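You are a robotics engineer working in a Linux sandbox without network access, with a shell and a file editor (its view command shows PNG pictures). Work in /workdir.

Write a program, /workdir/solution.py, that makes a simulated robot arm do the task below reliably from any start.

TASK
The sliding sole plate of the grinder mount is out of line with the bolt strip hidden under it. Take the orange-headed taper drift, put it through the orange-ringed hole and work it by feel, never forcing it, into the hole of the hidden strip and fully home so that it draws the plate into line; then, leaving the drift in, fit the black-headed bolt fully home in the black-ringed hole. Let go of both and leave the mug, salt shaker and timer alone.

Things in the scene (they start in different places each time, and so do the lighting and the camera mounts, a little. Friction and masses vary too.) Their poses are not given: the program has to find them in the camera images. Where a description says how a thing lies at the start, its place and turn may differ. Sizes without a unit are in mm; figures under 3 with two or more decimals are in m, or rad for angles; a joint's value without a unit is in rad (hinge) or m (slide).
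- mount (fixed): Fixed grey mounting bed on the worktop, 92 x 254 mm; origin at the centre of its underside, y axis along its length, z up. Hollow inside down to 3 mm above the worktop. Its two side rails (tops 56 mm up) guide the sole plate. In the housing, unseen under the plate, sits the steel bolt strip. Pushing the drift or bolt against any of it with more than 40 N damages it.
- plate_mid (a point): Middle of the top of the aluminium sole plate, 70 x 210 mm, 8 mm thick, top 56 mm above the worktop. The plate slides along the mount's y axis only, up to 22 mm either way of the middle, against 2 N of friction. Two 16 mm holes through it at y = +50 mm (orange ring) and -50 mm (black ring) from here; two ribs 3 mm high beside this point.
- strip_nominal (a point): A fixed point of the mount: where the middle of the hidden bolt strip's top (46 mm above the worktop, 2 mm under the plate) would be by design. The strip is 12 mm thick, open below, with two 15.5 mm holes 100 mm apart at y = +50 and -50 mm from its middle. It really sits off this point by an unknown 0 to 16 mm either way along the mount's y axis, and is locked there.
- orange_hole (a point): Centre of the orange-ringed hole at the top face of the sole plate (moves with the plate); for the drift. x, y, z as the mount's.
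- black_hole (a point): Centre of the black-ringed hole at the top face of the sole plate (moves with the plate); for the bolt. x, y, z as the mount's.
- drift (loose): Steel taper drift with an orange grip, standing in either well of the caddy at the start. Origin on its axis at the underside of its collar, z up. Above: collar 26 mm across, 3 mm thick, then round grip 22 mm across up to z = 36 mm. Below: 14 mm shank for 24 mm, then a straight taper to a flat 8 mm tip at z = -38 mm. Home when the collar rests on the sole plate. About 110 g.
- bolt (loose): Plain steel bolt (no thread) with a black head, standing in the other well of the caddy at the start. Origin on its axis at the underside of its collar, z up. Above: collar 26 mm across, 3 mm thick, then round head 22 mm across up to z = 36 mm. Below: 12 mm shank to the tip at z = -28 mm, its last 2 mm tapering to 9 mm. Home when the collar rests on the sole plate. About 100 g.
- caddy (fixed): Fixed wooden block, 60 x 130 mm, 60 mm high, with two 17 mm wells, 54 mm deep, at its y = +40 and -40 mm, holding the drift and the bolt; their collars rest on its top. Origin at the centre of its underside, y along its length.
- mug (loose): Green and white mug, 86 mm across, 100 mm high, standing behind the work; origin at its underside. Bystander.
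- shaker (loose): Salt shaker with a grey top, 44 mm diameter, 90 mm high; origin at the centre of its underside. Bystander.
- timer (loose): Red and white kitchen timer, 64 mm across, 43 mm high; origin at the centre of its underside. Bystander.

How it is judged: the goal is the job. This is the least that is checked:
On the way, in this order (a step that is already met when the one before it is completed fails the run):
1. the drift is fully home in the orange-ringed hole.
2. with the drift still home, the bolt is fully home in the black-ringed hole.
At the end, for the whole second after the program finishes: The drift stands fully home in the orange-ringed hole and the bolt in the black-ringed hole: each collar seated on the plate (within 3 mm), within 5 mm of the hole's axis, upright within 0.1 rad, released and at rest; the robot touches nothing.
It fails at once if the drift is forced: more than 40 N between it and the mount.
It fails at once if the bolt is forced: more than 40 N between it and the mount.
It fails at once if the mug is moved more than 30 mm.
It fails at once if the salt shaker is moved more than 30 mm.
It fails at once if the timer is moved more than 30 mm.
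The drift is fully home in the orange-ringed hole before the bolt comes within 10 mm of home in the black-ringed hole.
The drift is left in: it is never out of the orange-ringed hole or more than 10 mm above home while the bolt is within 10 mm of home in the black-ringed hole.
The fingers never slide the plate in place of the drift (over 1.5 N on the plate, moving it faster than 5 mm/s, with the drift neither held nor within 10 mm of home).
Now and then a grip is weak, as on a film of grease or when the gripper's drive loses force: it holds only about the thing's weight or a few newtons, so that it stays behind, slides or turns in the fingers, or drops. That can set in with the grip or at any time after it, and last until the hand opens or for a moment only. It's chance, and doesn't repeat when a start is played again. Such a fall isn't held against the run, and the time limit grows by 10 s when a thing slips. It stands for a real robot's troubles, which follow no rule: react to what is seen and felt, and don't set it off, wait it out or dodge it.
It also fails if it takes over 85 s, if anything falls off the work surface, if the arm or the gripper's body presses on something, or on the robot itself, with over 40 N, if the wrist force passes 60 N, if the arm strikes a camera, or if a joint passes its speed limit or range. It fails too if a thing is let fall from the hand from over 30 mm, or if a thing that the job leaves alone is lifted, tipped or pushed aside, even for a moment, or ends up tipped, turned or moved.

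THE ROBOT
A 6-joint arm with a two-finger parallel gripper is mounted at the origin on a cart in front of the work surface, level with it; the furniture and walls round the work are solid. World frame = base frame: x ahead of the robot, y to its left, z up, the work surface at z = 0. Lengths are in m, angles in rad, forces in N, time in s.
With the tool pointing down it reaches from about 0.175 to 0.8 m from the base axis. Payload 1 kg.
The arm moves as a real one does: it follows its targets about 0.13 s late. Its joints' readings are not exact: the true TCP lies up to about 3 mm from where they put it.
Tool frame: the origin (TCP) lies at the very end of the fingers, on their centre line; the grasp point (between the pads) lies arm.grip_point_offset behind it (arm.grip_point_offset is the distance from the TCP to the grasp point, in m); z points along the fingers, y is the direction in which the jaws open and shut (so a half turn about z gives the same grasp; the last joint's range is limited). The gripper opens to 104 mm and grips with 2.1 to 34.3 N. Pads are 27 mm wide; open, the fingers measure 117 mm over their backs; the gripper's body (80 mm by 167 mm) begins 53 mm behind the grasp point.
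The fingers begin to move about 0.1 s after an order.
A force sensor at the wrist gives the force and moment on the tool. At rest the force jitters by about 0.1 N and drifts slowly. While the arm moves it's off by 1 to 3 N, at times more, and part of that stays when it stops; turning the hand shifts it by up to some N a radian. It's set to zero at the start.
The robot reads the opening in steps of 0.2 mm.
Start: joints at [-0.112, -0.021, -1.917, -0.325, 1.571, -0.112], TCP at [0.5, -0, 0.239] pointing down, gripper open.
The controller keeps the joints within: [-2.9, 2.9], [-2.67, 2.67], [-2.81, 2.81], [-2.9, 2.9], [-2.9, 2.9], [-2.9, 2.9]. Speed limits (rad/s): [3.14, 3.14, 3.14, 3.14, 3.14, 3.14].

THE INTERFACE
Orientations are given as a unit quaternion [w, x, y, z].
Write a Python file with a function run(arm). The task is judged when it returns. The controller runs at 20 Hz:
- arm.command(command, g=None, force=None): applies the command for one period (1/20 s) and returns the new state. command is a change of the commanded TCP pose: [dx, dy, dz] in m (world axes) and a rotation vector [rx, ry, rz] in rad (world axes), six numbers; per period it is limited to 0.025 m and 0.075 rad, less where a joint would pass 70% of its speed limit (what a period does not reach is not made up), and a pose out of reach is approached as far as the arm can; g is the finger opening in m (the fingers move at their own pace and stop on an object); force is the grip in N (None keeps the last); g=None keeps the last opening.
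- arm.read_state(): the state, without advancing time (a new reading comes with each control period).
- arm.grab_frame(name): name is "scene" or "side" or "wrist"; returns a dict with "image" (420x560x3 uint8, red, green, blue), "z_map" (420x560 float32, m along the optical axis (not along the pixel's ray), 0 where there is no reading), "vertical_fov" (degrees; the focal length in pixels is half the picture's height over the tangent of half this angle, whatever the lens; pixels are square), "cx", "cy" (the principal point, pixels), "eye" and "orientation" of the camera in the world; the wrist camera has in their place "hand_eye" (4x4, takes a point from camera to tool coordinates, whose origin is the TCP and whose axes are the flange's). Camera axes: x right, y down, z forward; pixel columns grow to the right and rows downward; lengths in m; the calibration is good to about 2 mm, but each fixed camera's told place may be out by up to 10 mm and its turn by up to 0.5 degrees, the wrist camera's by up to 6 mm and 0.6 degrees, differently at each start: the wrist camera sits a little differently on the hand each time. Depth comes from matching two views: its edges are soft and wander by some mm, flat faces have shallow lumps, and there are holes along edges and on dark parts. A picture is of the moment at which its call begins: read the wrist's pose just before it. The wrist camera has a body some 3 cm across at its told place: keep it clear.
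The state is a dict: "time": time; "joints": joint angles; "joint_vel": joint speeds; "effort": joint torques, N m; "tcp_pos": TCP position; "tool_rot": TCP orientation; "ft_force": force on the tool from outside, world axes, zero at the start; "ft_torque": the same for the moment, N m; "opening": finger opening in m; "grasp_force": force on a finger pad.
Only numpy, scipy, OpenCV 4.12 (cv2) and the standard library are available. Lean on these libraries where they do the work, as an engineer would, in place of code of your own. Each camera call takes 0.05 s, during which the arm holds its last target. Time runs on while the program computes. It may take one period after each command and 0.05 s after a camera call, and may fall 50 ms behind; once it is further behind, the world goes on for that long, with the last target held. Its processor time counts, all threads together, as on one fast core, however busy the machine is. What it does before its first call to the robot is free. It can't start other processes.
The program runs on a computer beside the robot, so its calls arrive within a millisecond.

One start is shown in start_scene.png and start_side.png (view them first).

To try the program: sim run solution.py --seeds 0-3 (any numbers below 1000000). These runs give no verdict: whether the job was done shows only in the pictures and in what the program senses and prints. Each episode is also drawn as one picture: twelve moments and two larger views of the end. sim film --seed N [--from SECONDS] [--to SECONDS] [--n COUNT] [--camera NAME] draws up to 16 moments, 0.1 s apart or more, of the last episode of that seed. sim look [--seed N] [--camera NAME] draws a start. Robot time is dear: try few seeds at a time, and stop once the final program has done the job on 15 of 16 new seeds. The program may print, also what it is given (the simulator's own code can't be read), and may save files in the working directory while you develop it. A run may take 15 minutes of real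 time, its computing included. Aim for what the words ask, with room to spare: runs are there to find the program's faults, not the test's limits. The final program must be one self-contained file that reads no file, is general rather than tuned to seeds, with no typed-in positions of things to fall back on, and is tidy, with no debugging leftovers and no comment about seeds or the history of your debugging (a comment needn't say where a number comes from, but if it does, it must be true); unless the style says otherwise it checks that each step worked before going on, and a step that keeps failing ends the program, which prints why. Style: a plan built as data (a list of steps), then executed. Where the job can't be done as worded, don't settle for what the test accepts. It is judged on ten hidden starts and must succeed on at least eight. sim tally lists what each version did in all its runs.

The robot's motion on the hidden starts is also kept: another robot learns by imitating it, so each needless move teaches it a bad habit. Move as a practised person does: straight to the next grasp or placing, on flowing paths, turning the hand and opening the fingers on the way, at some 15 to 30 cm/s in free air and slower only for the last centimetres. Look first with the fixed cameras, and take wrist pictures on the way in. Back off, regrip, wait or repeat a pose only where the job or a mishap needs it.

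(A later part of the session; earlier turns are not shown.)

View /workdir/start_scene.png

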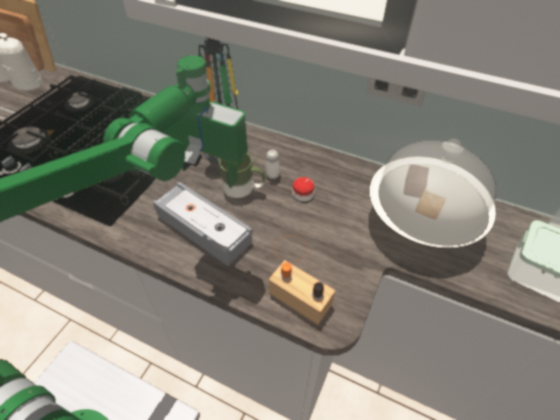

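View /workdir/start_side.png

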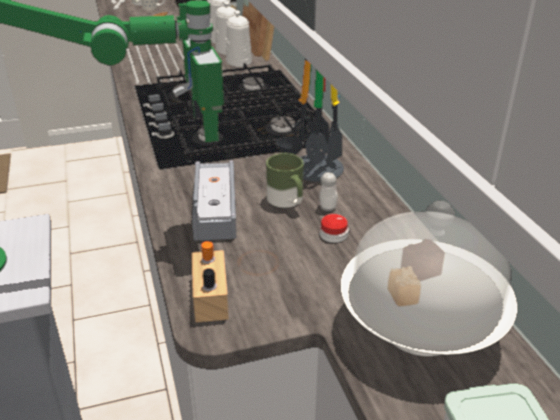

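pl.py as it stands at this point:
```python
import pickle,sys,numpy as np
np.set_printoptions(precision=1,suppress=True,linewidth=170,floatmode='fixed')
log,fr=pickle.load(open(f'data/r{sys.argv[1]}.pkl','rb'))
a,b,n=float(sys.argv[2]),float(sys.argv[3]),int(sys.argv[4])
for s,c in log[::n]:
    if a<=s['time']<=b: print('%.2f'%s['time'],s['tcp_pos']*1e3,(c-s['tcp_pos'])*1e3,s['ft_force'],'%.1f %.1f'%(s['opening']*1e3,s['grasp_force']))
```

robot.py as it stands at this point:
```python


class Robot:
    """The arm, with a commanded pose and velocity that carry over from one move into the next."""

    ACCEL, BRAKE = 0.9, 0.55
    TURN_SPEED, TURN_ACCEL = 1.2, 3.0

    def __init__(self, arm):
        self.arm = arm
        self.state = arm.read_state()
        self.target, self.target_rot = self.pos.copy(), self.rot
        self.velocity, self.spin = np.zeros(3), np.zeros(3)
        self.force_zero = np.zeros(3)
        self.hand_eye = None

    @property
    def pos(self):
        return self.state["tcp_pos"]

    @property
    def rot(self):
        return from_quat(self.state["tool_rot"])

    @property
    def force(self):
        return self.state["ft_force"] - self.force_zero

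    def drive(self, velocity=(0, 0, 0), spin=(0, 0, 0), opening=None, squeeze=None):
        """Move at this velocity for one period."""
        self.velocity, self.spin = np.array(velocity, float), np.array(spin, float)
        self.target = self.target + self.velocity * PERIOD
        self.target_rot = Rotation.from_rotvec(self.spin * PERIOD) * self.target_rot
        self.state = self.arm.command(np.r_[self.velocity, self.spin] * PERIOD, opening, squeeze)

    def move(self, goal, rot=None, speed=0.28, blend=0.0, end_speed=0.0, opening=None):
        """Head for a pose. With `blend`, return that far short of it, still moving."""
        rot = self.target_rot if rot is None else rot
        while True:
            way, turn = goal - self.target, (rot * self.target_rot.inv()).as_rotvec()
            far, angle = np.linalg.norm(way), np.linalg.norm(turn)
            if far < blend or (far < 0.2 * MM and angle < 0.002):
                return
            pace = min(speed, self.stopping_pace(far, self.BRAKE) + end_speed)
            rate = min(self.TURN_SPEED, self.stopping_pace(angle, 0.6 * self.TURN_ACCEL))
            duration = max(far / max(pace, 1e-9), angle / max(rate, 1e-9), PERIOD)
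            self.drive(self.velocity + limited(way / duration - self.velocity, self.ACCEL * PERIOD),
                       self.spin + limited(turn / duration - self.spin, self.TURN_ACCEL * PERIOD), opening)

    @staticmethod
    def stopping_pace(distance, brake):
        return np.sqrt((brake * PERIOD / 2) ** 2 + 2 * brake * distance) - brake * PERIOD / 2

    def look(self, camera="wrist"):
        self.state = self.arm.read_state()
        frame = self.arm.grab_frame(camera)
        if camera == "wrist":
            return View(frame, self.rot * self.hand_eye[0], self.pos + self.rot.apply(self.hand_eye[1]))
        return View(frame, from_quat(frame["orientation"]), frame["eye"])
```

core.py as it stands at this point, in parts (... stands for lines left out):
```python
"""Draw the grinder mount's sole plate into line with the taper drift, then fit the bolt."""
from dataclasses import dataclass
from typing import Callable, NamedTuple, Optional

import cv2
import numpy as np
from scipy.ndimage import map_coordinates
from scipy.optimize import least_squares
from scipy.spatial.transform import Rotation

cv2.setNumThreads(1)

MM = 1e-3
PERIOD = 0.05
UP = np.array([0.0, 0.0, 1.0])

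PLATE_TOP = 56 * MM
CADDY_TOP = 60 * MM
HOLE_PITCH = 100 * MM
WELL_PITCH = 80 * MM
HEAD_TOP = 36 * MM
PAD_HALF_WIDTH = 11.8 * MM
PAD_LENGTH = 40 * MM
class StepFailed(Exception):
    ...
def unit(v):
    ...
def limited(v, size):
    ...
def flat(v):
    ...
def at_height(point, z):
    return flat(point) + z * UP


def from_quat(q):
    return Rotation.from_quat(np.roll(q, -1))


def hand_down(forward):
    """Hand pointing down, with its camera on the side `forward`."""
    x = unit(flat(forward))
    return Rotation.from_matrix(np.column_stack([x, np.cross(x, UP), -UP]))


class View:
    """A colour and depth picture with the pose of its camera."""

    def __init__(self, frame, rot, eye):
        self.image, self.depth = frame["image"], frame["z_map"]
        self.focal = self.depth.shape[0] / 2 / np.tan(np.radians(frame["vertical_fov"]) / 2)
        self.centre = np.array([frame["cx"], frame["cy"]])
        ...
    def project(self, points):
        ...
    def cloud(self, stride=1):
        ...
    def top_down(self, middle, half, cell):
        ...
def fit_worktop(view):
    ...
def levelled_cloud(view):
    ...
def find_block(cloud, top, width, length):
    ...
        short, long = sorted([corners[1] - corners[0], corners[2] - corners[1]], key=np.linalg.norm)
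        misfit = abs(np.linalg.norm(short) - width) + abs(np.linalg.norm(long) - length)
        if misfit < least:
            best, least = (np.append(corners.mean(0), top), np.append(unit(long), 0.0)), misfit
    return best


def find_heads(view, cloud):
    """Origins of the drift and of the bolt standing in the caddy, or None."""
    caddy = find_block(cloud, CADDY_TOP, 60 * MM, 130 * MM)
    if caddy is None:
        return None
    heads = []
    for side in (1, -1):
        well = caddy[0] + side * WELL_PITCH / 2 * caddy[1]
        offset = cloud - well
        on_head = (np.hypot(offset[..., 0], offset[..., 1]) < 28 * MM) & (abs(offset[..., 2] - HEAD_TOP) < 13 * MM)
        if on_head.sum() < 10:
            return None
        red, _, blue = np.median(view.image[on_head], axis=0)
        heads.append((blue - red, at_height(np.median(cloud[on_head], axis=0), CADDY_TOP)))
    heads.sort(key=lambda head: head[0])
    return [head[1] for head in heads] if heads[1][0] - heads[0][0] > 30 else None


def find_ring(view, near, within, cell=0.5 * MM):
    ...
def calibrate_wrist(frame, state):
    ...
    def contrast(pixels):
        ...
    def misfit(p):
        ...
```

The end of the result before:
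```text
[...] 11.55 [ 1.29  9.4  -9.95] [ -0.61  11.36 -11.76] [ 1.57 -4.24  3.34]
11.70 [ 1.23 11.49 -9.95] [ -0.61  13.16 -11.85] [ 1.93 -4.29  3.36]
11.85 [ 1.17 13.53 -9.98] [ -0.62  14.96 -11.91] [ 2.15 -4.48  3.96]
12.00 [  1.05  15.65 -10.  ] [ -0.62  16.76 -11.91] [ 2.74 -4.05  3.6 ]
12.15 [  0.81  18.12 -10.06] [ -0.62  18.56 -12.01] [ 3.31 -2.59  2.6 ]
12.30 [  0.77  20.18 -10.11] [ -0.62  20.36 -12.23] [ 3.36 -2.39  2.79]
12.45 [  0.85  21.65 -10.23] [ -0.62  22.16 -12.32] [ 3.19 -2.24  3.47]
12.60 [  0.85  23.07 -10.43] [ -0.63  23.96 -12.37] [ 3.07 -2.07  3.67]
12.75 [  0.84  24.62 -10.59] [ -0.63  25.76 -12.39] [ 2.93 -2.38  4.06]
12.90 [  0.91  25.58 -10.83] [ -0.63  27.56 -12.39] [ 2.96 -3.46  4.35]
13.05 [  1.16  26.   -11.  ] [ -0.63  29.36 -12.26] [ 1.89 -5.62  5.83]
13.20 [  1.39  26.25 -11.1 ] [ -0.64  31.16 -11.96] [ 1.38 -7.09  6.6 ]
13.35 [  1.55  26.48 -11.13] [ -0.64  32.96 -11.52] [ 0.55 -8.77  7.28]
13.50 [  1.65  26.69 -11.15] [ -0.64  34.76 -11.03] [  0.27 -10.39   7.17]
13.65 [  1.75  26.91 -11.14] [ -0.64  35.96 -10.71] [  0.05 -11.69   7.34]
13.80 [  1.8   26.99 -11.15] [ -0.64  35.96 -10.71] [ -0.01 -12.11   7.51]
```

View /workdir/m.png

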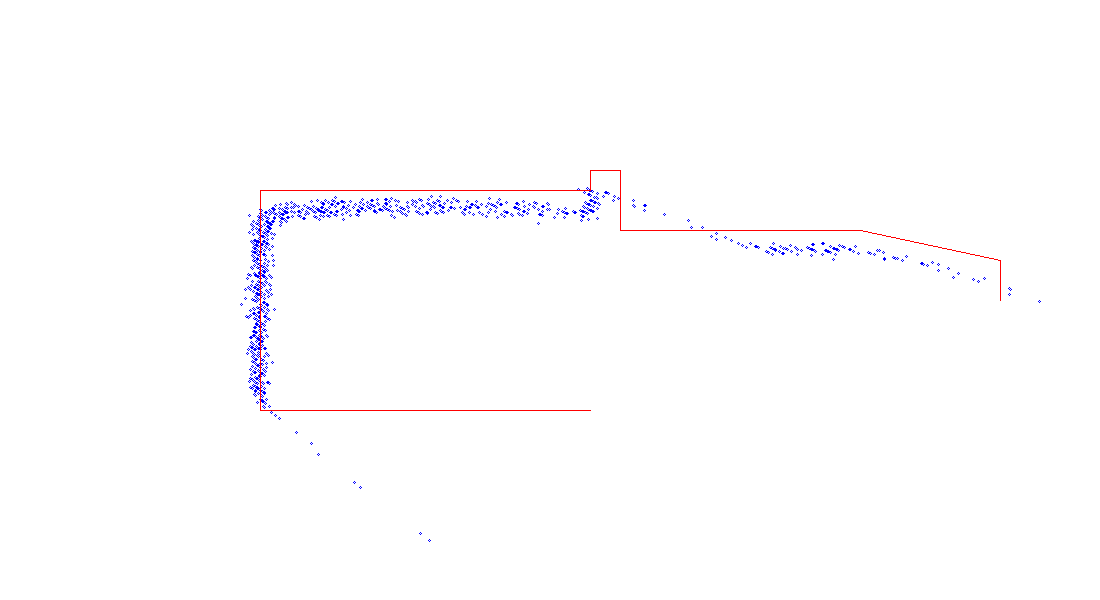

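```bash
cd /workdir; cat > robot.py <<'E'


# ---------------------------------------------------------------- motion

def bend(start, corner, end):
    t = np.linspace(0, 1, 30)[:, None]
    return (1 - t) ** 2 * start + 2 * t * (1 - t) * corner + t ** 2 * end


def arch(start, end, top):
    """Path that leaves `start` upward (unless already high), crosses at height `top` and comes down on `end`."""
    first, second = at_height(start, max(top, start[2])), at_height(end, top)
    leg = limited((second - first) / 2, 70 * MM)
    return np.vstack([bend(start, first, first + leg), bend(second - leg, second, end)])


class Robot:
    """The arm, with a commanded pose and speed that carry over from one move into the next."""

    def __init__(self, arm):
        self.arm = arm
        self.state = arm.read_state()
        self.target, self.target_rot = self.pos.copy(), self.rot
        self.velocity = np.zeros(3)
        self.force_zero = np.zeros(3)
        self.hand_eye = None
        self.holding = False

    @property
    def pos(self):
        return self.state["tcp_pos"]

    @property
    def rot(self):
        return from_quat(self.state["tool_rot"])

    @property
    def force(self):
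        return self.state["ft_force"] - self.force_zero

    def look(self, camera="wrist"):
        self.state = self.arm.read_state()
        frame = self.arm.grab_frame(camera)
        if camera == "wrist":
            return View(frame, self.rot * self.hand_eye[0], self.pos + self.rot.apply(self.hand_eye[1]))
        return View(frame, from_quat(frame["orientation"]), frame["eye"])

    def drive(self, velocity=(0, 0, 0), turn=(0, 0, 0), opening=None):
        """Move at this velocity for one period."""
        self.velocity = np.array(velocity, float)
        self.target = self.target + self.velocity * PERIOD
        self.target_rot = Rotation.from_rotvec(turn) * self.target_rot
        self.state = self.arm.command(np.r_[self.velocity * PERIOD, turn], opening, GRIP_FORCE)
        if self.holding and self.state["opening"] < HEAD_DIAMETER - 6 * MM:
            self.holding = False
            raise PinLost("it slipped out of the fingers")

    def halt(self):
        while self.velocity.any():
            self.drive(self.velocity - limited(self.velocity, 2 * ACCEL * PERIOD))

    def follow(self, path, rot=None, speed=CRUISE, end_speed=0.0, opening=None, glance=None, glance_at=0.0):
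        """Run along a path, turning to `rot` on the way.

        `glance` is called `glance_at` before the end and returns a better end point, which is blended in.
        """
        path = np.vstack([self.target, path])
        run_up = np.r_[0, np.cumsum(np.linalg.norm(np.diff(path, axis=0), axis=1) + 1e-9)]
        length = run_up[-1]
        place = make_interp_spline(run_up, path, k=1)
        turn = np.zeros(3) if rot is None else (rot * self.target_rot.inv()).as_rotvec()
        turn_length = max(length - glance_at / 2, 0.7 * length)
        speed = min(speed, TURN_SPEED * turn_length / (1.5 * np.linalg.norm(turn) + 1e-9))

        marks, gap = np.linspace(0, length, int(length / (3 * MM)) + 4, retstep=True)
        heading = np.gradient(place(marks), gap, axis=0)
        curvature = np.linalg.norm(np.gradient(heading, gap, axis=0), axis=1)
        allowed = np.minimum(speed, np.sqrt(ACCEL / (curvature + 1e-9)))
        allowed[-1] = end_speed

        done, turned, pace = 0.0, 0.0, max(self.velocity @ heading[0], 0.0)
        shift, shift_from = np.zeros(3), 0.0
        while done < length:
            if glance and length - done < glance_at:
                shift, shift_from, glance = glance() - path[-1], done, None
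            ahead = marks > done
            room = np.maximum(marks[ahead] - done - pace * PERIOD / 2, 0)
            pace = min(pace + ACCEL * PERIOD, speed, np.sqrt(allowed[ahead] ** 2 + 2 * BRAKE * room).min() + 0.005)
            done += pace * PERIOD
            share = smoothstep(done / turn_length)
            point = place(min(done, length)) + shift * smoothstep((done - shift_from) / (0.7 * (length - shift_from)))
            self.drive((point - self.target) / PERIOD, (share - turned) * turn, opening)
            turned = share
        self.velocity = min(pace, end_speed) * heading[-1]

    def close(self):
        for _ in range(16):
            before = self.state["opening"]
            self.drive(opening=0.0)
            if self.state["grasp_force"] > 0.8 * GRIP_FORCE and abs(self.state["opening"] - before) < 0.3 * MM:
                break
        self.holding = abs(self.state["opening"] - HEAD_DIAMETER) < 5 * MM

    def open(self, opening):
        self.holding = False
        for _ in range(16):
            self.drive(opening=opening)
            if self.state["opening"] > min(opening - MM, 32 * MM):
                return
        raise StepFailed("the fingers do not open")

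    @property
    def grip_is_firm(self):
        return self.holding and self.state["grasp_force"] > 0.5 * GRIP_FORCE


# ---------------------------------------------------------------- the steps

class Job:
    """What is known of the scene, and the steps that act on it. Each step checks its own result."""

    def __init__(self, arm):
        self.robot = Robot(arm)
        self.mount = self.caddy = None    # middle of the top and long direction
        self.hole, self.well = {}, {}     # centres, by pin
        self.pose = {}                    # origin and axis of each pin where it was last left
        self.grip = None                  # origin and axis of the held pin in the tool frame

    @property
    def work_rot(self):
        """The jaws close along the plate's travel, so that dragging the plate cannot twist the drift in them."""
        across = np.cross(self.mount[1], UP)
        return hand_down(across * np.sign(across @ self.mount[0]))

    def tip(self, pin):
        return self.robot.pos + self.robot.rot.apply(self.grip[0] - pin.length * self.grip[1])

    def to_tool(self, origin, axis):
        return self.robot.rot.inv().apply([origin - self.robot.pos, axis])

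    def see_pin(self, view, pin, within=10 * MM):
        """Update the pose of a pin that the hand does not hold."""
        origin, axis = self.pose[pin]
        points = view.cloud(2).reshape(-1, 3)
        offset = points - origin
        height = offset @ axis
        near = np.linalg.norm(offset - height[:, None] * axis, axis=1) < HEAD_DIAMETER / 2 + within
        crown = near & (abs(height - HEAD_TOP) < 5 * MM)
        if crown.sum() < 30:
            raise PinLost("it is not where it should be")
        start = np.median(points[crown], axis=0) - HEAD_TOP * axis
        origin, axis, share = fit_pin(pin, points[near & (height > 7 * MM) & (height < HEAD_TOP + 5 * MM)], start, axis)
        if share < 0.55:
            raise PinLost("it does not stand as it should")
        self.pose[pin] = origin, axis

    def see_grip(self, view, pin):
        """Update the pose of the held pin; gives how far its tip has moved in the hand."""
        robot = self.robot
        points = robot.rot.inv().apply(view.cloud(2).reshape(-1, 3) - robot.pos)
        points = points[(abs(points[:, 1]) < 8 * MM) & (abs(points[:, 0]) < 25 * MM) & (abs(points[:, 2] + 16 * MM) < 22 * MM)]
        if len(points) < 60:
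            raise PinLost("it is not between the fingers")
        origin, axis = self.grip
        slid = np.percentile((points - origin) @ axis, 90) - HEAD_TOP
        origin, axis, share = fit_pin(pin, points, origin + slid * axis, axis, pivots=[0, 1, 0])
        if share < 0.5:
            raise StepFailed("the wrist camera cannot make out how it sits in the fingers")
        before, self.grip = self.tip(pin), (origin, axis)
        return np.linalg.norm(self.tip(pin) - before)

    def see_hole(self, view, pin, within):
        """Update the centre of this pin's hole from its ring."""
        offset = view.cloud(4).reshape(-1, 3) - self.hole[pin]
        plate = offset[(np.hypot(offset[:, 0], offset[:, 1]) < 35 * MM) & (abs(offset[:, 2]) < 6 * MM)]
        ring = find_ring(view, self.hole[pin] + np.median(plate[:, 2]) * UP, within) if len(plate) else None
        if ring is None or ring[1] != (pin is DRIFT):
            raise StepFailed("its ringed hole is not to be seen")
        self.hole[pin] = ring[0]

    def survey(self, _):
        """Find the mount and the pins with the fixed cameras, and the rings with the wrist camera."""
        robot, mount, caddy, heads = self.robot, None, None, None
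        for camera in ("scene", "side"):
            view = robot.look(camera)
            cloud = levelled_cloud(view)
            mount = mount or find_block(cloud, *MOUNT_SIZE)
            if not heads:
                caddy = find_block(cloud, *CADDY_SIZE)
                heads = caddy and find_heads(view, cloud, caddy)
            if mount and heads:
                break
        else:
            raise StepFailed("the fixed cameras do not show the mount and the filled caddy")
        self.caddy, self.well = caddy, dict(zip(PINS, heads))
        self.pose = {pin: (self.well[pin], UP) for pin in PINS}

        frame = robot.arm.grab_frame("wrist")
        robot.hand_eye = calibrate_wrist(frame, robot.state)
        view = View(frame, robot.rot * robot.hand_eye[0], robot.pos + robot.rot.apply(robot.hand_eye[1]))
        rings = [find_ring(view, mount[0] + side * HOLE_PITCH / 2 * mount[1], 42 * MM) for side in (1, -1)]
        self.hole = {DRIFT if orange else BOLT: centre for centre, orange in filter(None, rings)}
        if len(self.hole) < 2 or abs(np.linalg.norm(self.hole[DRIFT] - self.hole[BOLT]) - HOLE_PITCH) > 3 * MM:
            raise StepFailed("the two ringed holes are not to be seen")
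        middle = (find_block(levelled_cloud(view), *MOUNT_SIZE) or mount)[0]
        along = unit(self.hole[DRIFT] - self.hole[BOLT])
        self.mount = self.hole[BOLT] + (middle - self.hole[BOLT]) @ along * along, along

    def grasp(self, pin):
        """Take the pin by its head, along its axis."""
        robot, (origin, axis) = self.robot, self.pose[pin]

        def glance():
            self.see_pin(robot.look(), pin, within=25 * MM)
            return self.pose[pin][0] + GRIP_HEIGHT * axis

        above = origin + (HEAD_TOP + 8 * MM) * axis
        robot.follow([*arch(robot.target, above, above[2] + 35 * MM), origin + GRIP_HEIGHT * axis],
                     swing(UP, axis) * self.work_rot, opening=OPEN, glance=glance, glance_at=100 * MM)
        robot.drive()
        robot.close()
        if not robot.grip_is_firm:
            raise PinLost("the fingers have no firm hold on its head")
        self.grip = self.to_tool(*self.pose[pin])

    def lift(self, pin):
        """Draw the pin straight out and see that it comes along."""
        robot, axis = self.robot, self.pose[pin][1]
        clear = robot.target + axis * max(CADDY_TOP + 4 * MM - self.tip(pin)[2], 10 * MM) / axis[2]
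        robot.follow([clear], end_speed=0.15)
        if self.see_grip(robot.look(), pin) > 6 * MM:
            robot.halt()
            robot.follow([self.pose[pin][0] + 2 * MM * axis - robot.rot.apply(self.grip[0])], speed=0.08)
            raise PinLost("it slides in the fingers")

    def carry(self, pin):
        """Bring the tip over the hole, measuring the hole and the grip again on the way in."""
        robot = self.robot
        rot = swing(self.work_rot.apply(self.grip[1]), UP) * self.work_rot

        def hover():
            return self.hole[pin] + HOVER * UP - rot.apply(self.grip[0] - pin.length * self.grip[1])

        def glance():
            view = robot.look()
            self.see_grip(view, pin)
            self.see_hole(view, pin, 12 * MM)
            return hover()

        other = self.pose[BOLT if pin is DRIFT else DRIFT][0]
        in_the_way = np.linalg.norm(flat(np.linspace(robot.target, hover(), 60) - other), axis=1).min() < 35 * MM
        top = hover()[2] + (48 if in_the_way else 25) * MM
        robot.follow(arch(robot.target, hover(), top), rot, end_speed=0.03, glance=glance, glance_at=55 * MM)

    def lower_into(self, pin, hole):
        """Lower the tip into a hole, until it touches something or is past the depth of the strip's top."""
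        robot, readings = self.robot, []
        for _ in range(round(4 / PERIOD)):
            offset = self.tip(pin) - hole
            if not readings or (offset[2] > 3 * MM and robot.force[2] < TOUCH_FORCE):
                readings.append(robot.state["ft_force"])
                robot.force_zero = np.median(readings[-7:], axis=0)
            if robot.force[2] > TOUCH_FORCE * (2 if offset[2] > 3 * MM else 1) or offset[2] < -STRIP_DEPTH - 2 * MM:
                break
            speed = np.clip(4 * (offset[2] + STRIP_DEPTH), 0.012 if pin is DRIFT else 0.025, 0.04)
            if 0 < offset[2] < 8 * MM and np.linalg.norm(flat(offset)) > 2 * MM:
                speed = 0.005
            robot.drive(-speed * UP - (STEER * limited(flat(offset), 5 * MM) if len(readings) > 2 else 0))
        if self.tip(pin)[2] > hole[2] - 5 * MM:
            robot.follow([robot.target + HOVER * UP])
            raise StepFailed("the tip does not enter the hole")

    def enter(self, pin):
        self.lower_into(pin, self.hole[pin])

    def feel(self, pin):
        """Slide the tip along the strip under light pressure, taking the plate along, until it sinks in."""
        robot, (middle, along), hole = self.robot, self.mount, self.hole[pin]
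        across = np.cross(along, UP)
        # Under a load from below the arm gives outward as well as upward.
        give = UP + 0.7 * unit(flat(hole))
        level = self.tip(pin)[2]
        if level < hole[2] - STRIP_DEPTH - 2 * MM:
            return

        def station():
            return (self.tip(pin) - middle) @ along - HOLE_PITCH / 2

        first = 1 if station() < 0 else -1
        for way in (first, -first):
            for _ in range(round(7 / PERIOD)):
                tip, force = self.tip(pin), robot.force
                self.plate_follows(pin)
                self.check_hold()
                if tip[2] < level - 1.2 * MM:
                    return
                if way * station() > STRIP_RANGE + 4 * MM:
                    break
                if -way * force @ along > CATCH_FORCE:
                    return
                slide = FEEL_SPEED * np.clip(2 * force[2] / FEEL_FORCE - 0.5, 0.3, 1)
                sideways = (YIELD * force + STEER * (hole - tip)) @ across / 2
                robot.drive(way * slide * along + sideways * across + 1.5 * MM * (force[2] - FEEL_FORCE) * give)
        raise StepFailed("the tip finds no hole in the strip")

    def plate_follows(self, pin):
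        along = self.mount[1]
        moved = (self.tip(pin) - self.hole[pin]) @ along * along
        self.hole = {key: centre + moved for key, centre in self.hole.items()}

    def check_hold(self):
        if not self.robot.grip_is_firm:
            raise StepFailed("the grip has gone weak")
        if np.linalg.norm(self.robot.force) > MAX_FORCE:
            raise StepFailed("it resists too much")

    def press_home(self, pin, hole):
        """Press the pin down, yielding sideways, until its collar bears."""
        robot, heights = self.robot, []
        while len(heights) < 30 or heights[-30] - heights[-1] > 0.5 * MM:
            force = robot.force
            heights.append(self.tip(pin)[2] + pin.length - hole[2])
            if heights[-1] < 1.2 * MM and (force[2] > SEAT_FORCE / 2 or heights[-1] < -2.5 * MM):
                return
            self.check_hold()
            speed = min(4 * MM * (SEAT_FORCE - force[2]), 0.008 + 3 * max(heights[-1] - MM, 0))
            if heights[-1] > pin.length - STRIP_DEPTH - 3 * MM:
                speed /= 2
            robot.drive(YIELD * (flat(force) - limited(flat(force), 0.6)) - speed * UP)
        raise StepFailed(f"it stops {heights[-1] / MM:.0f} mm short of home")

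    def seat(self, pin):
        self.press_home(pin, self.hole[pin])
        if pin is DRIFT:
            self.plate_follows(pin)

    def let_go(self):
        """Open the fingers and rise clear of the head."""
        robot = self.robot
        robot.halt()
        robot.open(OPEN)
        robot.follow([robot.target - robot.target_rot.apply(UP) * (HEAD_TOP + 8 * MM)], end_speed=0.15)

    def check_home(self, view, pin):
        self.see_pin(view, pin, within=4 * MM)
        offset = self.pose[pin][0] - self.hole[pin]
        if abs(offset[2]) > 2 * MM or np.linalg.norm(flat(offset)) > 4.5 * MM:
            raise PinLost("it does not stand home in its hole")

    def release(self, pin):
        self.pose[pin] = at_height(self.tip(pin), self.hole[pin][2]), UP
        self.let_go()
        self.check_home(self.robot.look(), pin)

    def withdraw(self, _):
        self.robot.follow([self.robot.target + 30 * MM * UP])
        view = self.robot.look()
        for pin in PINS:
            self.check_home(view, pin)

    def regrip(self, pin):
        pass

    def retrieve(self, pin):
        self.let_go()
        self.robot.halt()
        for c in ('scene','side','wrist'): self.robot.look(c)


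# ---------------------------------------------------------------- the plan

class Step(NamedTuple):
    action: Callable
    pin: Optional[Pin] = None
    retry_from: Optional[Callable] = None    # where to go on after a failure (default: this step)
    remedy: Optional[Callable] = None        # what to do before that

    def __str__(self):
        return self.action.__name__ + (f" ({self.pin.name})" if self.pin else "")


PLAN = [
    Step(Job.survey),
    Step(Job.grasp, DRIFT),
    Step(Job.lift, DRIFT),
    Step(Job.carry, DRIFT),
    Step(Job.enter, DRIFT, retry_from=Job.carry),
    Step(Job.feel, DRIFT, remedy=Job.regrip),
    Step(Job.seat, DRIFT, retry_from=Job.feel, remedy=Job.regrip),
    Step(Job.release, DRIFT),
    Step(Job.grasp, BOLT),
    Step(Job.lift, BOLT),
    Step(Job.carry, BOLT),
    Step(Job.enter, BOLT, retry_from=Job.carry),
    Step(Job.seat, BOLT, remedy=Job.regrip),
    Step(Job.release, BOLT),
    Step(Job.withdraw),
]


def run(arm):
    job, index, failures = Job(arm), 0, Counter()
    position = {(step.action, step.pin): i for i, step in enumerate(PLAN)}
    while index < len(PLAN):
        step = PLAN[index]
        try:
            step.action(job, step.pin)
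            TRACE(job, step)
            index += 1
        except StepFailed as failure:
            print(f"{step}: {failure}", job.robot.state['time'])
            failures[step] += 1
            if failures[step] >= 2:
                return
            if isinstance(failure, PinLost):
                job.retrieve(step.pin)
                index = position[Job.grasp, step.pin]
            else:
                job.robot.halt()
                index = position[step.retry_from or step.action, step.pin]
E
python3 - <<'E'
s=open('core.py').read()
s=s.replace("from dataclasses","from collections import Counter\nfrom dataclasses").replace("from scipy.ndimage","from scipy.interpolate import make_interp_spline\nfrom scipy.ndimage")
a=s.index("PLATE_TOP =");b=s.index("def unit")
s=s[:a]+'''# Sizes.
PLATE_TOP, CADDY_TOP = 56 * MM, 60 * MM
MOUNT_SIZE = (PLATE_TOP, 92 * MM, 254 * MM)    # height, width, length
CADDY_SIZE = (CADDY_TOP, 60 * MM, 130 * MM)
HOLE_PITCH, WELL_PITCH = 100 * MM, 80 * MM
STRIP_DEPTH = 10 * MM                          # top of the strip below the top of the plate
STRIP_RANGE = 16 * MM
HEAD_TOP, HEAD_DIAMETER = 36 * MM, 22 * MM
PAD_HALF_WIDTH, PAD_LENGTH = 11.8 * MM, 40 * MM    # the pad's face as the wrist camera sees it

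# Free motion.
CRUISE, ACCEL, BRAKE = 0.28, 0.9, 0.6
TURN_SPEED = 1.3
OPEN = 50 * MM
GRIP_HEIGHT = 5 * MM                           # fingertips above the underside of the collar
HOVER = 15 * MM                                # tip above the hole at the end of a carry

# Contact.
GRIP_FORCE = 33.0
TOUCH_FORCE, FEEL_FORCE, SEAT_FORCE, CATCH_FORCE, MAX_FORCE = 2.5, 6.0, 11.0, 12.0, 26.0
FEEL_SPEED = 0.014
STEER = 3.0                                    # m/s per m of sideways error
YIELD = 2.5 * MM                               # m/s per N of sideways force


class StepFailed(Exception):
    """A step's check did not pass."""


class PinLost(StepFailed):
    """The drift or the bolt has to be found and taken afresh."""


'''+s[b:]
s=s.replace('''def hand_down''','''def smoothstep(t):
    t = np.clip(t, 0, 1)
    return t * t * (3 - 2 * t)


def swing(start, end):
    """The shortest turn that takes one direction to another."""
    return Rotation.from_quat(np.append(np.cross(start, end), 1 + start @ end))


def hand_down''').replace("class View:","# ---------------------------------------------------------------- seeing\n\nclass View:")
s=s.replace("def find_heads(view, cloud):","def find_heads(view, cloud, caddy):").replace('''    caddy = find_block(cloud, CADDY_TOP, 60 * MM, 130 * MM)
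    if caddy is None:
        return None
''','')
open('solution.py','w').write(s+open('pin.py').read().replace('4.5 * MM)\n','4.5 * MM)\nPINS = (DRIFT, BOLT)\n')+open('robot.py').read())
E
cat >> rec.py <<'E'
def TRACE(job,step):
    r=job.robot;p=step.pin;x=''
    f=lambda v:'('+' '.join('%.1f'%a for a in v)+')'
    n=step.action.__name__
    if n in('lift','carry'): x='grip '+f(job.grip[0]*1e3)+' tilt %.3f'%job.grip[1][0]
    if n in('enter','feel','seat'): x='tip '+f((job.tip(p)-job.hole[p])*1e3)+' F'+f(r.force)+' st %.1f'%(1e3*((job.hole[DRIFT]-job.mount[0])@job.mount[1])-50)
    if n=='release': x=f((job.pose[p][0]-job.hole[p])*1e3)
    if n=='withdraw': x=' '.join(f((job.pose[p][0]-job.hole[p])*1e3) for p in PINS)
    print('%.2f'%r.state['time'],step,x,'g%.0f'%r.state['grasp_force'])
E
cat solution.py rec.py > dev.py; sim run dev.py --seeds 3-4
```

```text
seed 3: ran (15.9 s, 0.05 s of it while the program computed)
  peaks (forces smoothed over 0.04 s; joint_speed as a share of its limit): {'wrist_N': 16.99, 'joint_speed': 0.2}
  printed:
    0.00 survey  g0
    2.05 grasp (drift)  g33
    2.40 lift (drift) grip (-1.2 0.1 6.8) tilt 0.008 g33
    4.15 carry (drift) grip (-1.2 -0.0 6.8) tilt 0.009 g33
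    5.10 enter (drift) tip (0.7 -0.1 -10.6) F(-1.9 -0.5 4.1) st -20.3 g33
    5.70 feel (drift) tip (-0.6 -0.0 -12.3) F(0.8 -1.8 1.5) st -18.3 g33
    6.70 seat (drift) tip (-0.3 -0.0 -38.3) F(-6.3 -2.0 11.0) st -15.0 g33
    7.30 release (drift) (-0.6 0.1 -0.2) g0
    10.00 grasp (bolt)  g33
    10.30 lift (bolt) grip (-1.4 -0.0 6.8) tilt 0.013 g33
    12.00 carry (bolt) grip (-1.5 0.1 6.8) tilt 0.015 g33
    12.90 enter (bolt) tip (-0.0 -0.0 -12.1) F(0.2 0.3 -0.4) st -15.0 g33
    13.55 seat (bolt) tip (0.6 -0.1 -28.2) F(-6.5 0.2 9.0) st -15.0 g33
    14.15 release (bolt) (0.1 0.1 -0.1) g0
    14.55 withdraw (-0.8 -0.1 -0.1) (-0.1 0.1 -0.2) g0
    log 28561
seed 4: ran (18.85 s)
  peaks (forces smoothed over 0.04 s; joint_speed as a share of its limit): {'wrist_N': 23.26, 'joint_speed': 0.19}
  printed:
    0.00 survey  g0
    2.25 grasp (drift)  g33
    2.60 lift (drift) grip (-1.0 0.1 7.0) tilt 0.003 g33
    4.65 carry (drift) grip (-1.1 0.0 7.0) tilt 0.012 g33
    5.55 enter (drift) tip (0.4 -0.6 -10.4) F(-1.6 -0.4 3.3) st -18.4 g33
    7.45 feel (drift) tip (-1.8 0.4 -11.7) F(2.1 -3.0 3.0) st 4.8 g33
    8.55 seat (drift) tip (-0.2 0.0 -38.4) F(-3.7 -0.7 7.6) st 4.0 g33
    9.15 release (drift) (-0.0 -0.2 -0.4) g0
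    11.55 grasp (bolt)  g33
    11.85 lift (bolt) grip (-1.2 -0.0 7.2) tilt 0.007 g33
    13.25 carry (bolt) grip (-1.2 -0.1 7.2) tilt 0.007 g33
    14.15 enter (bolt) tip (0.0 -0.3 -12.1) F(0.4 0.1 0.1) st 4.0 g33
    seat (bolt): it stops 6 mm short of home 16.0
    seat (bolt): it stops 5 mm short of home 17.55
    log 34622
seed 3 drawn, picture: /workdir/pics/film_9_3.png
seed 4 drawn, picture: /workdir/pics/film_9_4.png
2 run
```

```bash
cd /workdir; python3 pl.py 34622 13.9 16.2 1; echo; python3 pl.py 34622 5.3 9 1
```

View /workdir/pics/film_9_4.png

```text
13.90 [481.3  45.1  86.8] [-1.1  0.0 -5.5] [-0.2  0.9 -1.3] 21.3 33.0
13.95 [481.3  45.1  85.0] [-1.0  0.1 -4.9] [-0.3  0.6 -1.3] 21.3 33.0
14.00 [481.2  45.1  83.5] [-1.0  0.1 -4.6] [-0.3  0.9 -1.0] 21.3 33.0
14.05 [481.3  45.1  82.1] [-1.0  0.2 -4.5] [-0.3  0.9 -1.0] 21.3 33.0
14.10 [481.3  45.1  80.8] [-1.0  0.2 -4.5] [-0.1  1.0 -1.2] 21.3 33.0
14.15 [481.3  45.1  79.6] [-1.0  0.3 -4.5] [-0.1  0.9 -1.1] 21.3 33.0
14.20 [481.3  45.1  78.3] [-1.0  0.3 -4.3] [-0.3  0.5 -1.1] 21.3 33.0
14.25 [481.4  45.1  77.1] [-1.1  0.3 -5.3] [-0.2  0.7 -1.4] 21.3 33.0
14.30 [481.5  45.1  75.7] [-1.2  0.3 -6.1] [-0.6  0.8 -1.4] 21.3 33.0
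14.35 [481.5  45.1  73.9] [-1.2  0.3 -6.3] [-0.6  0.8 -1.1] 21.3 33.0
14.40 [481.4  45.1  71.8] [-1.1  0.3 -6.0] [ 0.1  0.3 -1.2] 21.3 33.0
14.45 [481.3  45.1  69.8] [-1.0  0.3 -5.5] [-0.1  0.2 -0.8] 21.3 33.0
14.50 [482.1  45.0  69.1] [-1.7  0.3 -6.0] [-6.2  0.7 10.2] 21.3 33.0
14.55 [482.9  45.0  69.0] [-3.3  0.3 -5.8] [-10.4   0.8  15.6] 21.3 33.0
14.60 [483.2  44.9  69.0] [-4.7  0.3 -4.6] [-12.1   0.7  17.0] 21.3 33.0
14.65 [483.0  45.0  69.0] [-5.9  0.3 -3.2] [-7.1  1.0 12.4] 21.3 33.0
14.70 [482.5  45.0  69.1] [-6.2  0.3 -2.8] [1.7 0.7 2.2] 21.3 33.0
14.75 [481.5  44.9  69.1] [-4.9  0.4 -3.8] [1.7 0.7 2.2] 21.3 33.0
14.80 [481.0  44.8  69.1] [-4.2  0.4 -4.9] [2.3 0.5 3.6] 21.3 33.0
14.85 [481.0  44.8  69.1] [-3.9  0.4 -5.9] [2.7 0.8 4.4] 21.3 33.0
14.90 [481.1  44.8  69.0] [-3.7  0.4 -6.9] [-1.3  0.7  9.6] 21.3 33.0
14.95 [481.3  44.8  68.9] [-3.9  0.5 -6.9] [-8.2  0.7 17.5] 21.3 33.0
15.00 [481.4  44.8  68.9] [-4.9  0.5 -5.3] [-10.1   0.6  19.4] 21.3 33.0
15.05 [481.2  44.8  68.9] [-5.9  0.4 -3.4] [-5.1  0.4 13.9] 21.3 33.0
15.10 [480.8  44.8  69.1] [-6.0  0.3 -2.7] [3.5 0.7 4.1] 21.3 33.0
15.15 [479.8  44.6  69.1] [-4.6  0.5 -3.9] [4.8 1.2 1.5] 21.3 33.0
15.20 [479.5  44.6  69.2] [-3.7  0.6 -5.0] [6.0 1.1 2.0] 21.3 33.0
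15.25 [479.6  44.6  69.1] [-3.0  0.7 -6.0] [5.1 1.2 3.3] 21.3 33.0
15.30 [479.9  44.5  69.0] [-2.7  0.7 -6.9] [-1.5  1.0 12.1] 21.3 33.0
15.35 [480.2  44.5  68.9] [-3.1  0.8 -6.4] [-8.7  0.9 20.6] 21.3 33.0
15.40 [480.3  44.5  68.8] [-4.1  0.8 -4.2] [-10.9   1.0  22.4] 21.3 33.0
15.45 [480.1  44.6  68.9] [-5.2  0.8 -1.7] [-3.6  0.8 13.2] 21.3 33.0
15.50 [479.6  44.6  69.2] [-5.0  0.7 -1.3] [6.5 0.8 0.1] 21.3 33.0
15.55 [478.9  43.8  69.3] [-3.5  1.6 -2.5] [ 9.3  0.8 -3.7] 21.3 33.0
15.60 [478.7  43.4  69.3] [-2.2  1.9 -3.7] [ 9.3  1.1 -2.6] 21.3 33.0
15.65 [478.8  43.4  69.3] [-1.2  2.0 -4.7] [7.0 1.3 0.7] 21.3 33.0
15.70 [479.4  43.3  69.0] [-0.9  2.1 -5.6] [1.2 0.7 7.7] 21.3 33.0
15.75 [480.0  43.3  68.9] [-1.3  2.1 -5.8] [-11.1   0.7  20.9] 21.3 33.0
15.80 [480.4  44.4  68.8] [-2.9  1.0 -3.6] [-10.5   1.6  20.4] 21.3 33.0
15.85 [480.3  44.7  68.9] [-4.1  0.8 -1.5] [-6.9  0.6 15.3] 21.3 33.0
15.90 [479.9  44.7  69.1] [-4.3  0.7 -0.6] [4.0 0.3 2.2] 21.3 33.0
15.95 [479.2  44.5  69.3] [-3.2  0.9 -1.9] [ 8.4  1.5 -3.8] 21.3 33.0
16.00 [478.9  43.5  69.3] [-1.9  2.0 -2.9] [ 7.2  0.6 -2.0] 21.3 33.0
16.05 [478.9  43.5  69.3] [-1.9  2.0 -2.9] [ 7.2  0.8 -1.5] 21.3 33.0
16.10 [479.1  43.5  69.2] [-1.2  2.0 -3.9] [5.5 1.3 1.4] 21.3 33.0
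16.15 [479.5  43.4  69.0] [-0.9  2.1 -4.9] [1.1 0.7 7.1] 21.3 33.0
16.20 [479.9  43.4  68.9] [-1.2  2.1 -5.3] [-9.0  0.7 17.8] 21.3 33.0

5.30 [499.6 119.6  96.8] [-1.1  0.1 -5.6] [-0.2  0.9 -1.1] 21.3 33.0
5.35 [499.5 119.6  94.9] [-1.0  0.2 -4.8] [-0.6  0.6 -1.5] 21.3 33.0
5.40 [499.5 119.6  93.4] [-0.9  0.3 -3.9] [-0.3  0.9 -1.4] 21.3 33.0
5.45 [499.5 119.6  92.2] [-0.9  0.3 -3.4] [-0.4  0.8 -1.5] 21.3 33.0
5.50 [499.6 119.6  91.4] [-0.9  0.4 -3.1] [-0.1  0.8 -1.2] 21.3 33.0
5.55 [499.9 119.5  91.1] [-1.3  0.5 -3.4] [-1.7  0.6  2.0] 21.3 33.0
5.60 [500.3 119.5  91.0] [-1.9  1.0 -3.6] [-2.9  0.6  4.3] 21.3 33.0
5.65 [500.6 119.4  91.0] [-2.2  1.8 -3.6] [-3.7  0.4  5.6] 21.3 33.0
5.70 [500.7 119.5  91.0] [-2.4  2.5 -3.5] [-4.1  0.2  6.7] 21.3 33.0
5.75 [500.7 119.6  91.0] [-2.5  3.1 -3.3] [-4.3 -0.3  7.0] 21.3 33.0
5.80 [500.7 119.6  91.0] [-2.5  3.9 -3.2] [-4.4 -0.4  7.1] 21.3 33.0
5.85 [500.7 119.6  91.0] [-2.6  4.7 -3.0] [-4.5 -0.1  7.0] 21.3 33.0
5.90 [500.7 119.6  91.0] [-2.7  5.5 -2.8] [-4.4 -0.2  7.1] 21.3 33.0
5.95 [500.6 119.7  91.0] [-2.7  6.2 -2.6] [-4.5 -1.1  7.1] 21.3 33.0
6.00 [500.5 119.9  91.0] [-2.6  6.8 -2.5] [-4.0 -1.7  7.0] 21.3 33.0
6.05 [500.5 120.1  91.0] [-2.5  7.4 -2.3] [-3.6 -2.1  6.5] 21.3 33.0
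6.10 [500.4 120.3  91.0] [-2.4  8.0 -2.2] [-3.6 -2.7  6.1] 21.3 33.0
6.15 [500.4 121.0  91.0] [-2.4  8.0 -2.1] [-1.6 -1.9  3.7] 21.3 33.0
6.20 [500.4 121.7  91.1] [-2.5  7.9 -2.2] [-0.8 -2.2  3.6] 21.3 33.0
6.25 [500.4 122.8  91.1] [-2.4  7.6 -2.3] [-1.2 -3.2  4.2] 21.3 33.0
6.30 [500.5 123.0  91.0] [-2.4  8.0 -2.3] [-1.8 -5.3  5.3] 21.3 33.1
6.35 [500.6 124.0  91.0] [-2.4  7.8 -2.3] [-1.5 -5.2  4.5] 21.3 33.1
6.40 [500.7 124.9  91.0] [-2.4  7.6 -2.3] [-0.9 -5.1  4.6] 21.3 33.1
6.45 [500.9 125.6  91.1] [-2.3  7.5 -2.4] [-0.9 -4.9  4.2] 21.3 33.1
6.50 [501.0 126.3  91.0] [-2.3  7.4 -2.4] [-0.9 -4.6  4.3] 21.3 33.1
6.55 [501.2 127.0  91.0] [-2.4  7.4 -2.4] [-0.7 -4.9  4.6] 21.3 33.1
6.60 [501.4 127.7  91.0] [-2.4  7.4 -2.4] [-1.0 -4.7  4.7] 21.3 33.1
6.65 [501.5 128.4  91.0] [-2.4  7.4 -2.4] [-1.0 -5.1  4.8] 21.3 33.1
6.70 [501.7 129.0  91.0] [-2.4  7.4 -2.4] [-0.9 -5.2  4.6] 21.3 33.1
6.75 [501.9 129.7  91.0] [-2.4  7.4 -2.4] [-1.1 -5.0  4.9] 21.3 33.1
6.80 [502.1 130.4  91.1] [-2.4  7.4 -2.4] [-1.2 -4.8  4.8] 21.3 33.1
6.85 [502.3 131.1  91.0] [-2.4  7.4 -2.4] [-1.1 -4.9  4.8] 21.3 33.1
6.90 [502.4 131.8  91.0] [-2.4  7.4 -2.4] [-0.7 -4.8  4.7] 21.3 33.1
6.95 [502.6 132.5  91.0] [-2.4  7.3 -2.4] [-0.8 -4.6  4.9] 21.3 33.1
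7.00 [502.7 133.3  91.0] [-2.4  7.3 -2.4] [-0.7 -4.8  4.5] 21.3 33.1
7.05 [502.9 134.0  91.0] [-2.3  7.2 -2.4] [-0.8 -4.4  4.5] 21.3 33.1
7.10 [503.1 134.8  91.0] [-2.3  7.0 -2.4] [-0.8 -4.5  4.1] 21.3 33.1
7.15 [503.2 135.7  90.9] [-2.3  6.8 -2.4] [-0.3 -4.7  3.9] 21.3 33.1
7.20 [503.2 137.1  90.8] [-2.2  6.1 -2.4] [ 0.3 -4.2  3.0] 21.3 33.0
7.25 [502.8 139.5  90.4] [-1.6  4.3 -2.0] [ 1.9 -1.9  0.2] 21.3 33.0
7.30 [502.7 141.1  90.1] [-1.4  2.7 -2.1] [ 2.7 -1.8  0.9] 21.3 33.0
7.35 [502.9 142.0  90.0] [-1.4  1.9 -2.3] [ 2.4 -2.0  1.2] 21.3 33.0
7.40 [503.0 142.7  90.0] [-1.4  1.3 -2.5] [ 2.2 -1.9  1.8] 21.3 33.0
7.45 [503.1 143.2  89.8] [-1.2  1.1 -2.6] [ 2.0 -2.0  1.8] 21.3 33.0
7.50 [503.2 143.6  89.5] [-1.1  0.4 -3.1] [ 1.7 -2.0  2.0] 21.3 33.0
7.55 [503.3 143.9  89.1] [-1.0 -0.2 -3.5] [ 1.9 -1.8  2.2] 21.3 33.0
7.60 [503.4 143.9  88.4] [-0.9 -0.5 -3.5] [ 1.7 -1.8  2.1] 21.3 33.0
7.65 [503.5 144.0  87.7] [-0.8 -0.9 -4.3] [ 1.5 -1.5  2.0] 21.3 33.0
7.70 [503.8 144.1  86.9] [-0.9 -1.3 -5.1] [ 1.1 -1.9  3.2] 21.3 33.0
7.75 [503.9 144.1  85.6] [-0.9 -1.6 -5.1] [ 1.6 -1.6  0.7] 21.3 33.0
7.80 [503.9 143.9  84.1] [-0.7 -1.6 -5.4] [ 1.4 -1.8  1.0] 21.3 33.0
7.85 [503.9 143.6  82.4] [-0.6 -1.6 -5.5] [ 0.7 -1.8  1.6] 21.3 33.0
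7.90 [503.9 143.1  80.6] [-0.5 -1.4 -5.3] [ 0.7 -1.4  1.5] 21.3 33.0
7.95 [504.0 142.7  78.9] [-0.5 -1.3 -5.2] [ 0.2 -1.1  1.5] 21.3 33.0
8.00 [504.1 142.4  77.2] [-0.6 -1.1 -5.2] [ 0.3 -1.2  1.5] 21.3 33.0
8.05 [504.2 142.2  75.6] [-0.7 -1.1 -5.3] [ 0.9 -1.4  0.9] 21.3 33.0
8.10 [504.4 142.0  74.0] [-0.7 -1.2 -5.4] [ 0.4 -1.3  1.2] 21.3 33.0
8.15 [504.5 141.9  72.4] [-0.8 -1.3 -5.5] [ 0.4 -1.0  1.9] 21.3 33.0
8.20 [504.5 141.9  70.8] [-0.8 -1.4 -5.5] [ 0.5 -0.4  1.7] 21.3 33.0
8.25 [504.6 141.8  69.1] [-0.8 -1.5 -5.2] [0.6 0.4 2.1] 21.3 33.0
8.30 [504.5 141.8  67.5] [-0.7 -1.4 -4.6] [0.6 1.0 1.7] 21.3 33.0
8.35 [504.5 141.8  66.1] [-0.7 -1.4 -4.1] [0.6 1.2 1.2] 21.3 33.0
8.40 [504.5 141.7  64.9] [-0.7 -1.4 -3.5] [0.5 1.2 0.9] 21.3 33.0
8.45 [504.5 141.7  64.0] [-0.7 -1.4 -3.0] [0.4 1.2 1.1] 21.3 33.0
8.50 [504.5 141.7  63.2] [-0.7 -1.4 -2.7] [0.3 1.1 1.0] 21.3 33.0
8.55 [504.6 141.7  63.1] [-0.8 -1.4 -2.9] [-3.8  0.3  6.4] 21.3 33.0
8.60 [504.7 141.8  63.1] [-0.8 -1.4 -2.9] [-4.3 -1.1  7.4] 21.3 33.0
8.65 [504.7 141.8  63.0] [-0.9 -1.5 -2.9] [-5.8 -1.3  9.4] 21.3 33.0
8.70 [504.7 141.8  63.0] [-0.9 -1.4 -2.9] [-6.4 -0.9  9.8] 21.3 33.0
8.75 [503.8 142.7  61.7] [ 0.0 -2.3 -1.6] [-0.6  1.3 -0.7] 27.6 0.0
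8.80 [503.4 142.1  60.9] [ 0.5 -1.7 -0.8] [-0.0  0.4  0.1] 39.0 0.0
8.85 [503.2 142.7  60.7] [ 0.6 -2.3  1.7] [-0.6  0.9 -0.1] 46.1 0.0
8.90 [503.1 142.0  60.7] [ 0.7 -1.6  6.2] [0.2 1.1 0.0] 48.7 0.0
8.95 [502.4 141.2  61.6] [ 1.5 -0.8 12.0] [ 0.2  1.0 -0.4] 49.5 0.0
9.00 [502.0 140.4  65.1] [ 1.7  0.1 17.5] [-0.1  0.7 -1.2] 49.9 0.0
```

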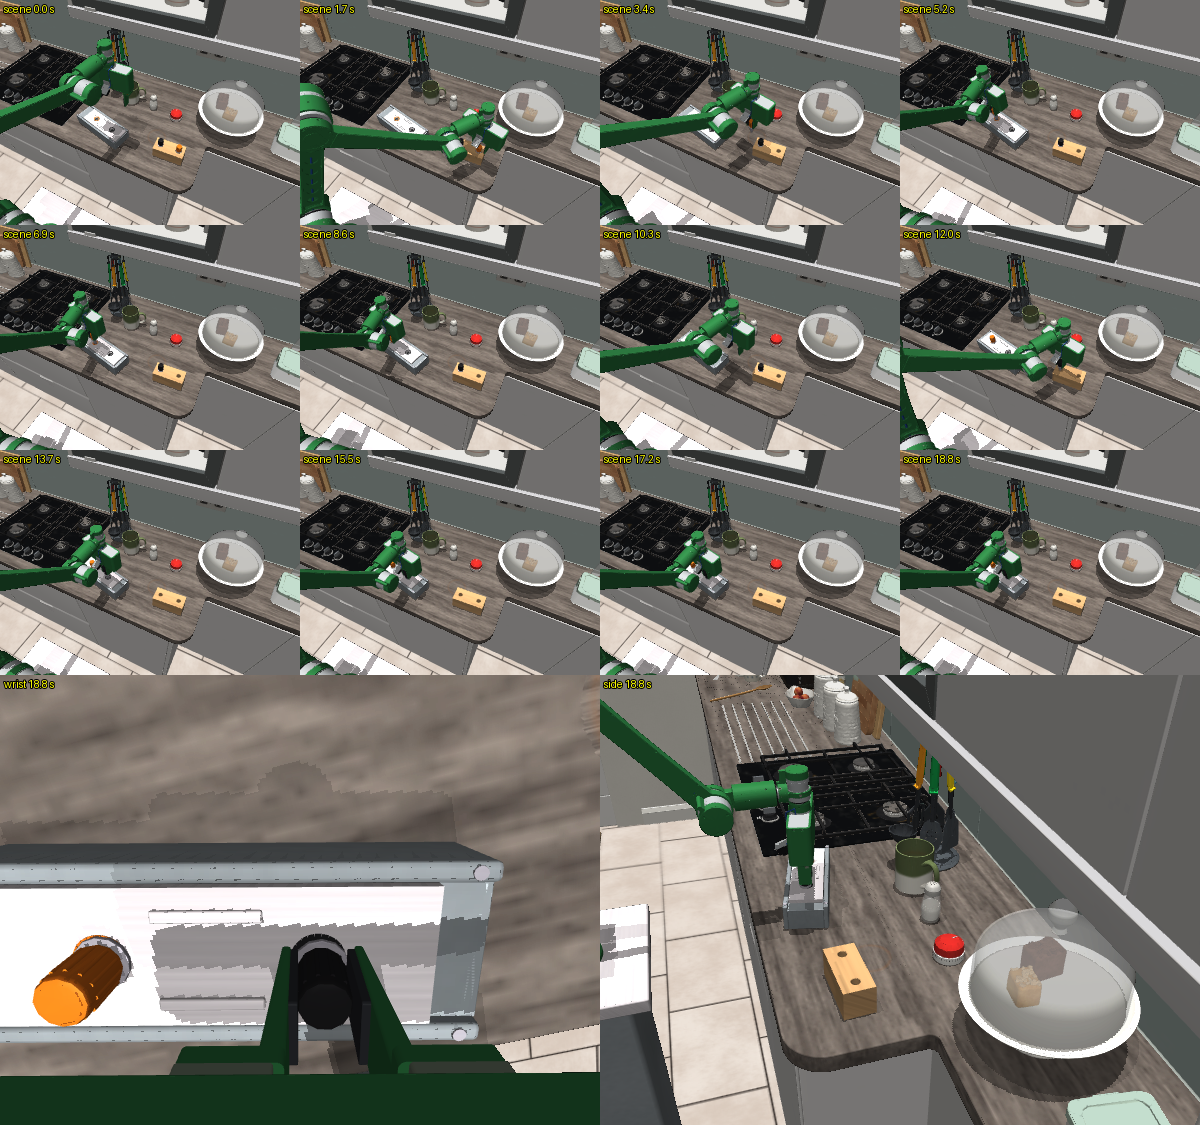

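```bash
cd /workdir; python3 pl.py 34622 12.6 13.9 1; sim film --seed 4 --from 12.8 --to 15 --n 12 --camera wrist
```

```text
12.60 [489.8 -86.6 132.7] [-3.4 32.9 -1.5] [-0.5  1.3 -1.3] 21.3 33.0
12.65 [489.1 -72.5 132.7] [-3.4 32.8 -1.5] [ 0.5  0.9 -1.2] 21.3 33.0
12.70 [488.3 -58.3 132.7] [-3.4 32.6 -1.5] [-0.1  1.2 -1.4] 21.3 33.0
12.75 [487.5 -44.1 132.7] [-3.5 32.4 -1.8] [-1.5  0.8 -0.8] 21.3 33.0
12.80 [486.8 -29.9 132.7] [-3.5 31.9 -2.7] [-0.1  0.4 -1.7] 21.3 33.0
12.90 [485.4  -4.2 131.9] [-2.6 18.3 -3.4] [-0.4  0.9 -0.8] 21.3 33.0
12.95 [484.8   2.6 131.3] [-2.4 22.1 -5.1] [-0.4  0.2 -1.2] 21.3 33.0
13.00 [484.6  10.5 130.7] [-2.5 22.8 -7.8] [ 0.2 -0.2 -0.6] 21.3 33.0
13.05 [484.6  20.9 129.3] [ -2.8  18.6 -10.4] [-0.4  1.3 -0.1] 21.3 33.0
13.10 [484.2  30.5 126.5] [ -2.6  12.9 -12.3] [-0.2  1.0 -1.0] 21.7 13.6
13.15 [483.8  38.1 122.9] [ -2.3   6.8 -12.7] [-0.4  0.9 -1.2] 21.7 11.5
13.20 [483.2  42.2 118.4] [ -1.7   3.1 -11.0] [-0.0  2.0 -1.7] 21.3 33.0
13.25 [482.7  44.4 114.2] [-1.1  0.9 -7.6] [-0.3  1.3 -1.6] 21.3 33.0
13.30 [482.4  45.3 111.2] [-0.9 -0.0 -6.6] [-0.4  1.3 -1.2] 21.3 33.0
13.35 [482.5  45.5 109.1] [-1.0 -0.3 -6.5] [-1.0  1.1 -0.8] 21.3 33.0
13.40 [482.7  45.5 107.2] [-1.3 -0.2 -6.6] [-0.6  0.9 -1.2] 21.3 33.0
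13.45 [482.6  45.4 105.2] [-1.5 -0.2 -6.5] [-0.1  0.8 -0.9] 21.3 33.0
13.50 [482.5  45.4 103.1] [-1.6 -0.2 -6.5] [-0.6  0.7 -1.2] 21.3 33.0
13.55 [482.3  45.4 101.0] [-1.5 -0.2 -6.4] [-0.2  0.6 -1.2] 21.3 33.0
13.60 [482.1  45.4  98.9] [-1.5 -0.3 -6.3] [-0.4  0.8 -1.2] 21.3 33.0
13.65 [481.9  45.4  96.9] [-1.4 -0.3 -6.3] [-0.5  1.0 -1.3] 21.3 33.0
13.70 [481.7  45.4  94.8] [-1.3 -0.3 -6.2] [-0.5  1.1 -1.2] 21.3 33.0
13.75 [481.6  45.4  92.8] [-1.2 -0.2 -6.2] [-0.4  0.3 -1.2] 21.3 33.0
13.80 [481.5  45.3  90.8] [-1.2 -0.2 -6.2] [-0.3  0.5 -1.3] 21.3 33.0
13.85 [481.4  45.2  88.8] [-1.1 -0.1 -6.0] [-0.2  0.6 -1.1] 21.3 33.0
13.90 [481.3  45.1  86.8] [-1.1  0.0 -5.5] [-0.2  0.9 -1.3] 21.3 33.0
picture: /workdir/pics/part_0_4.png
```

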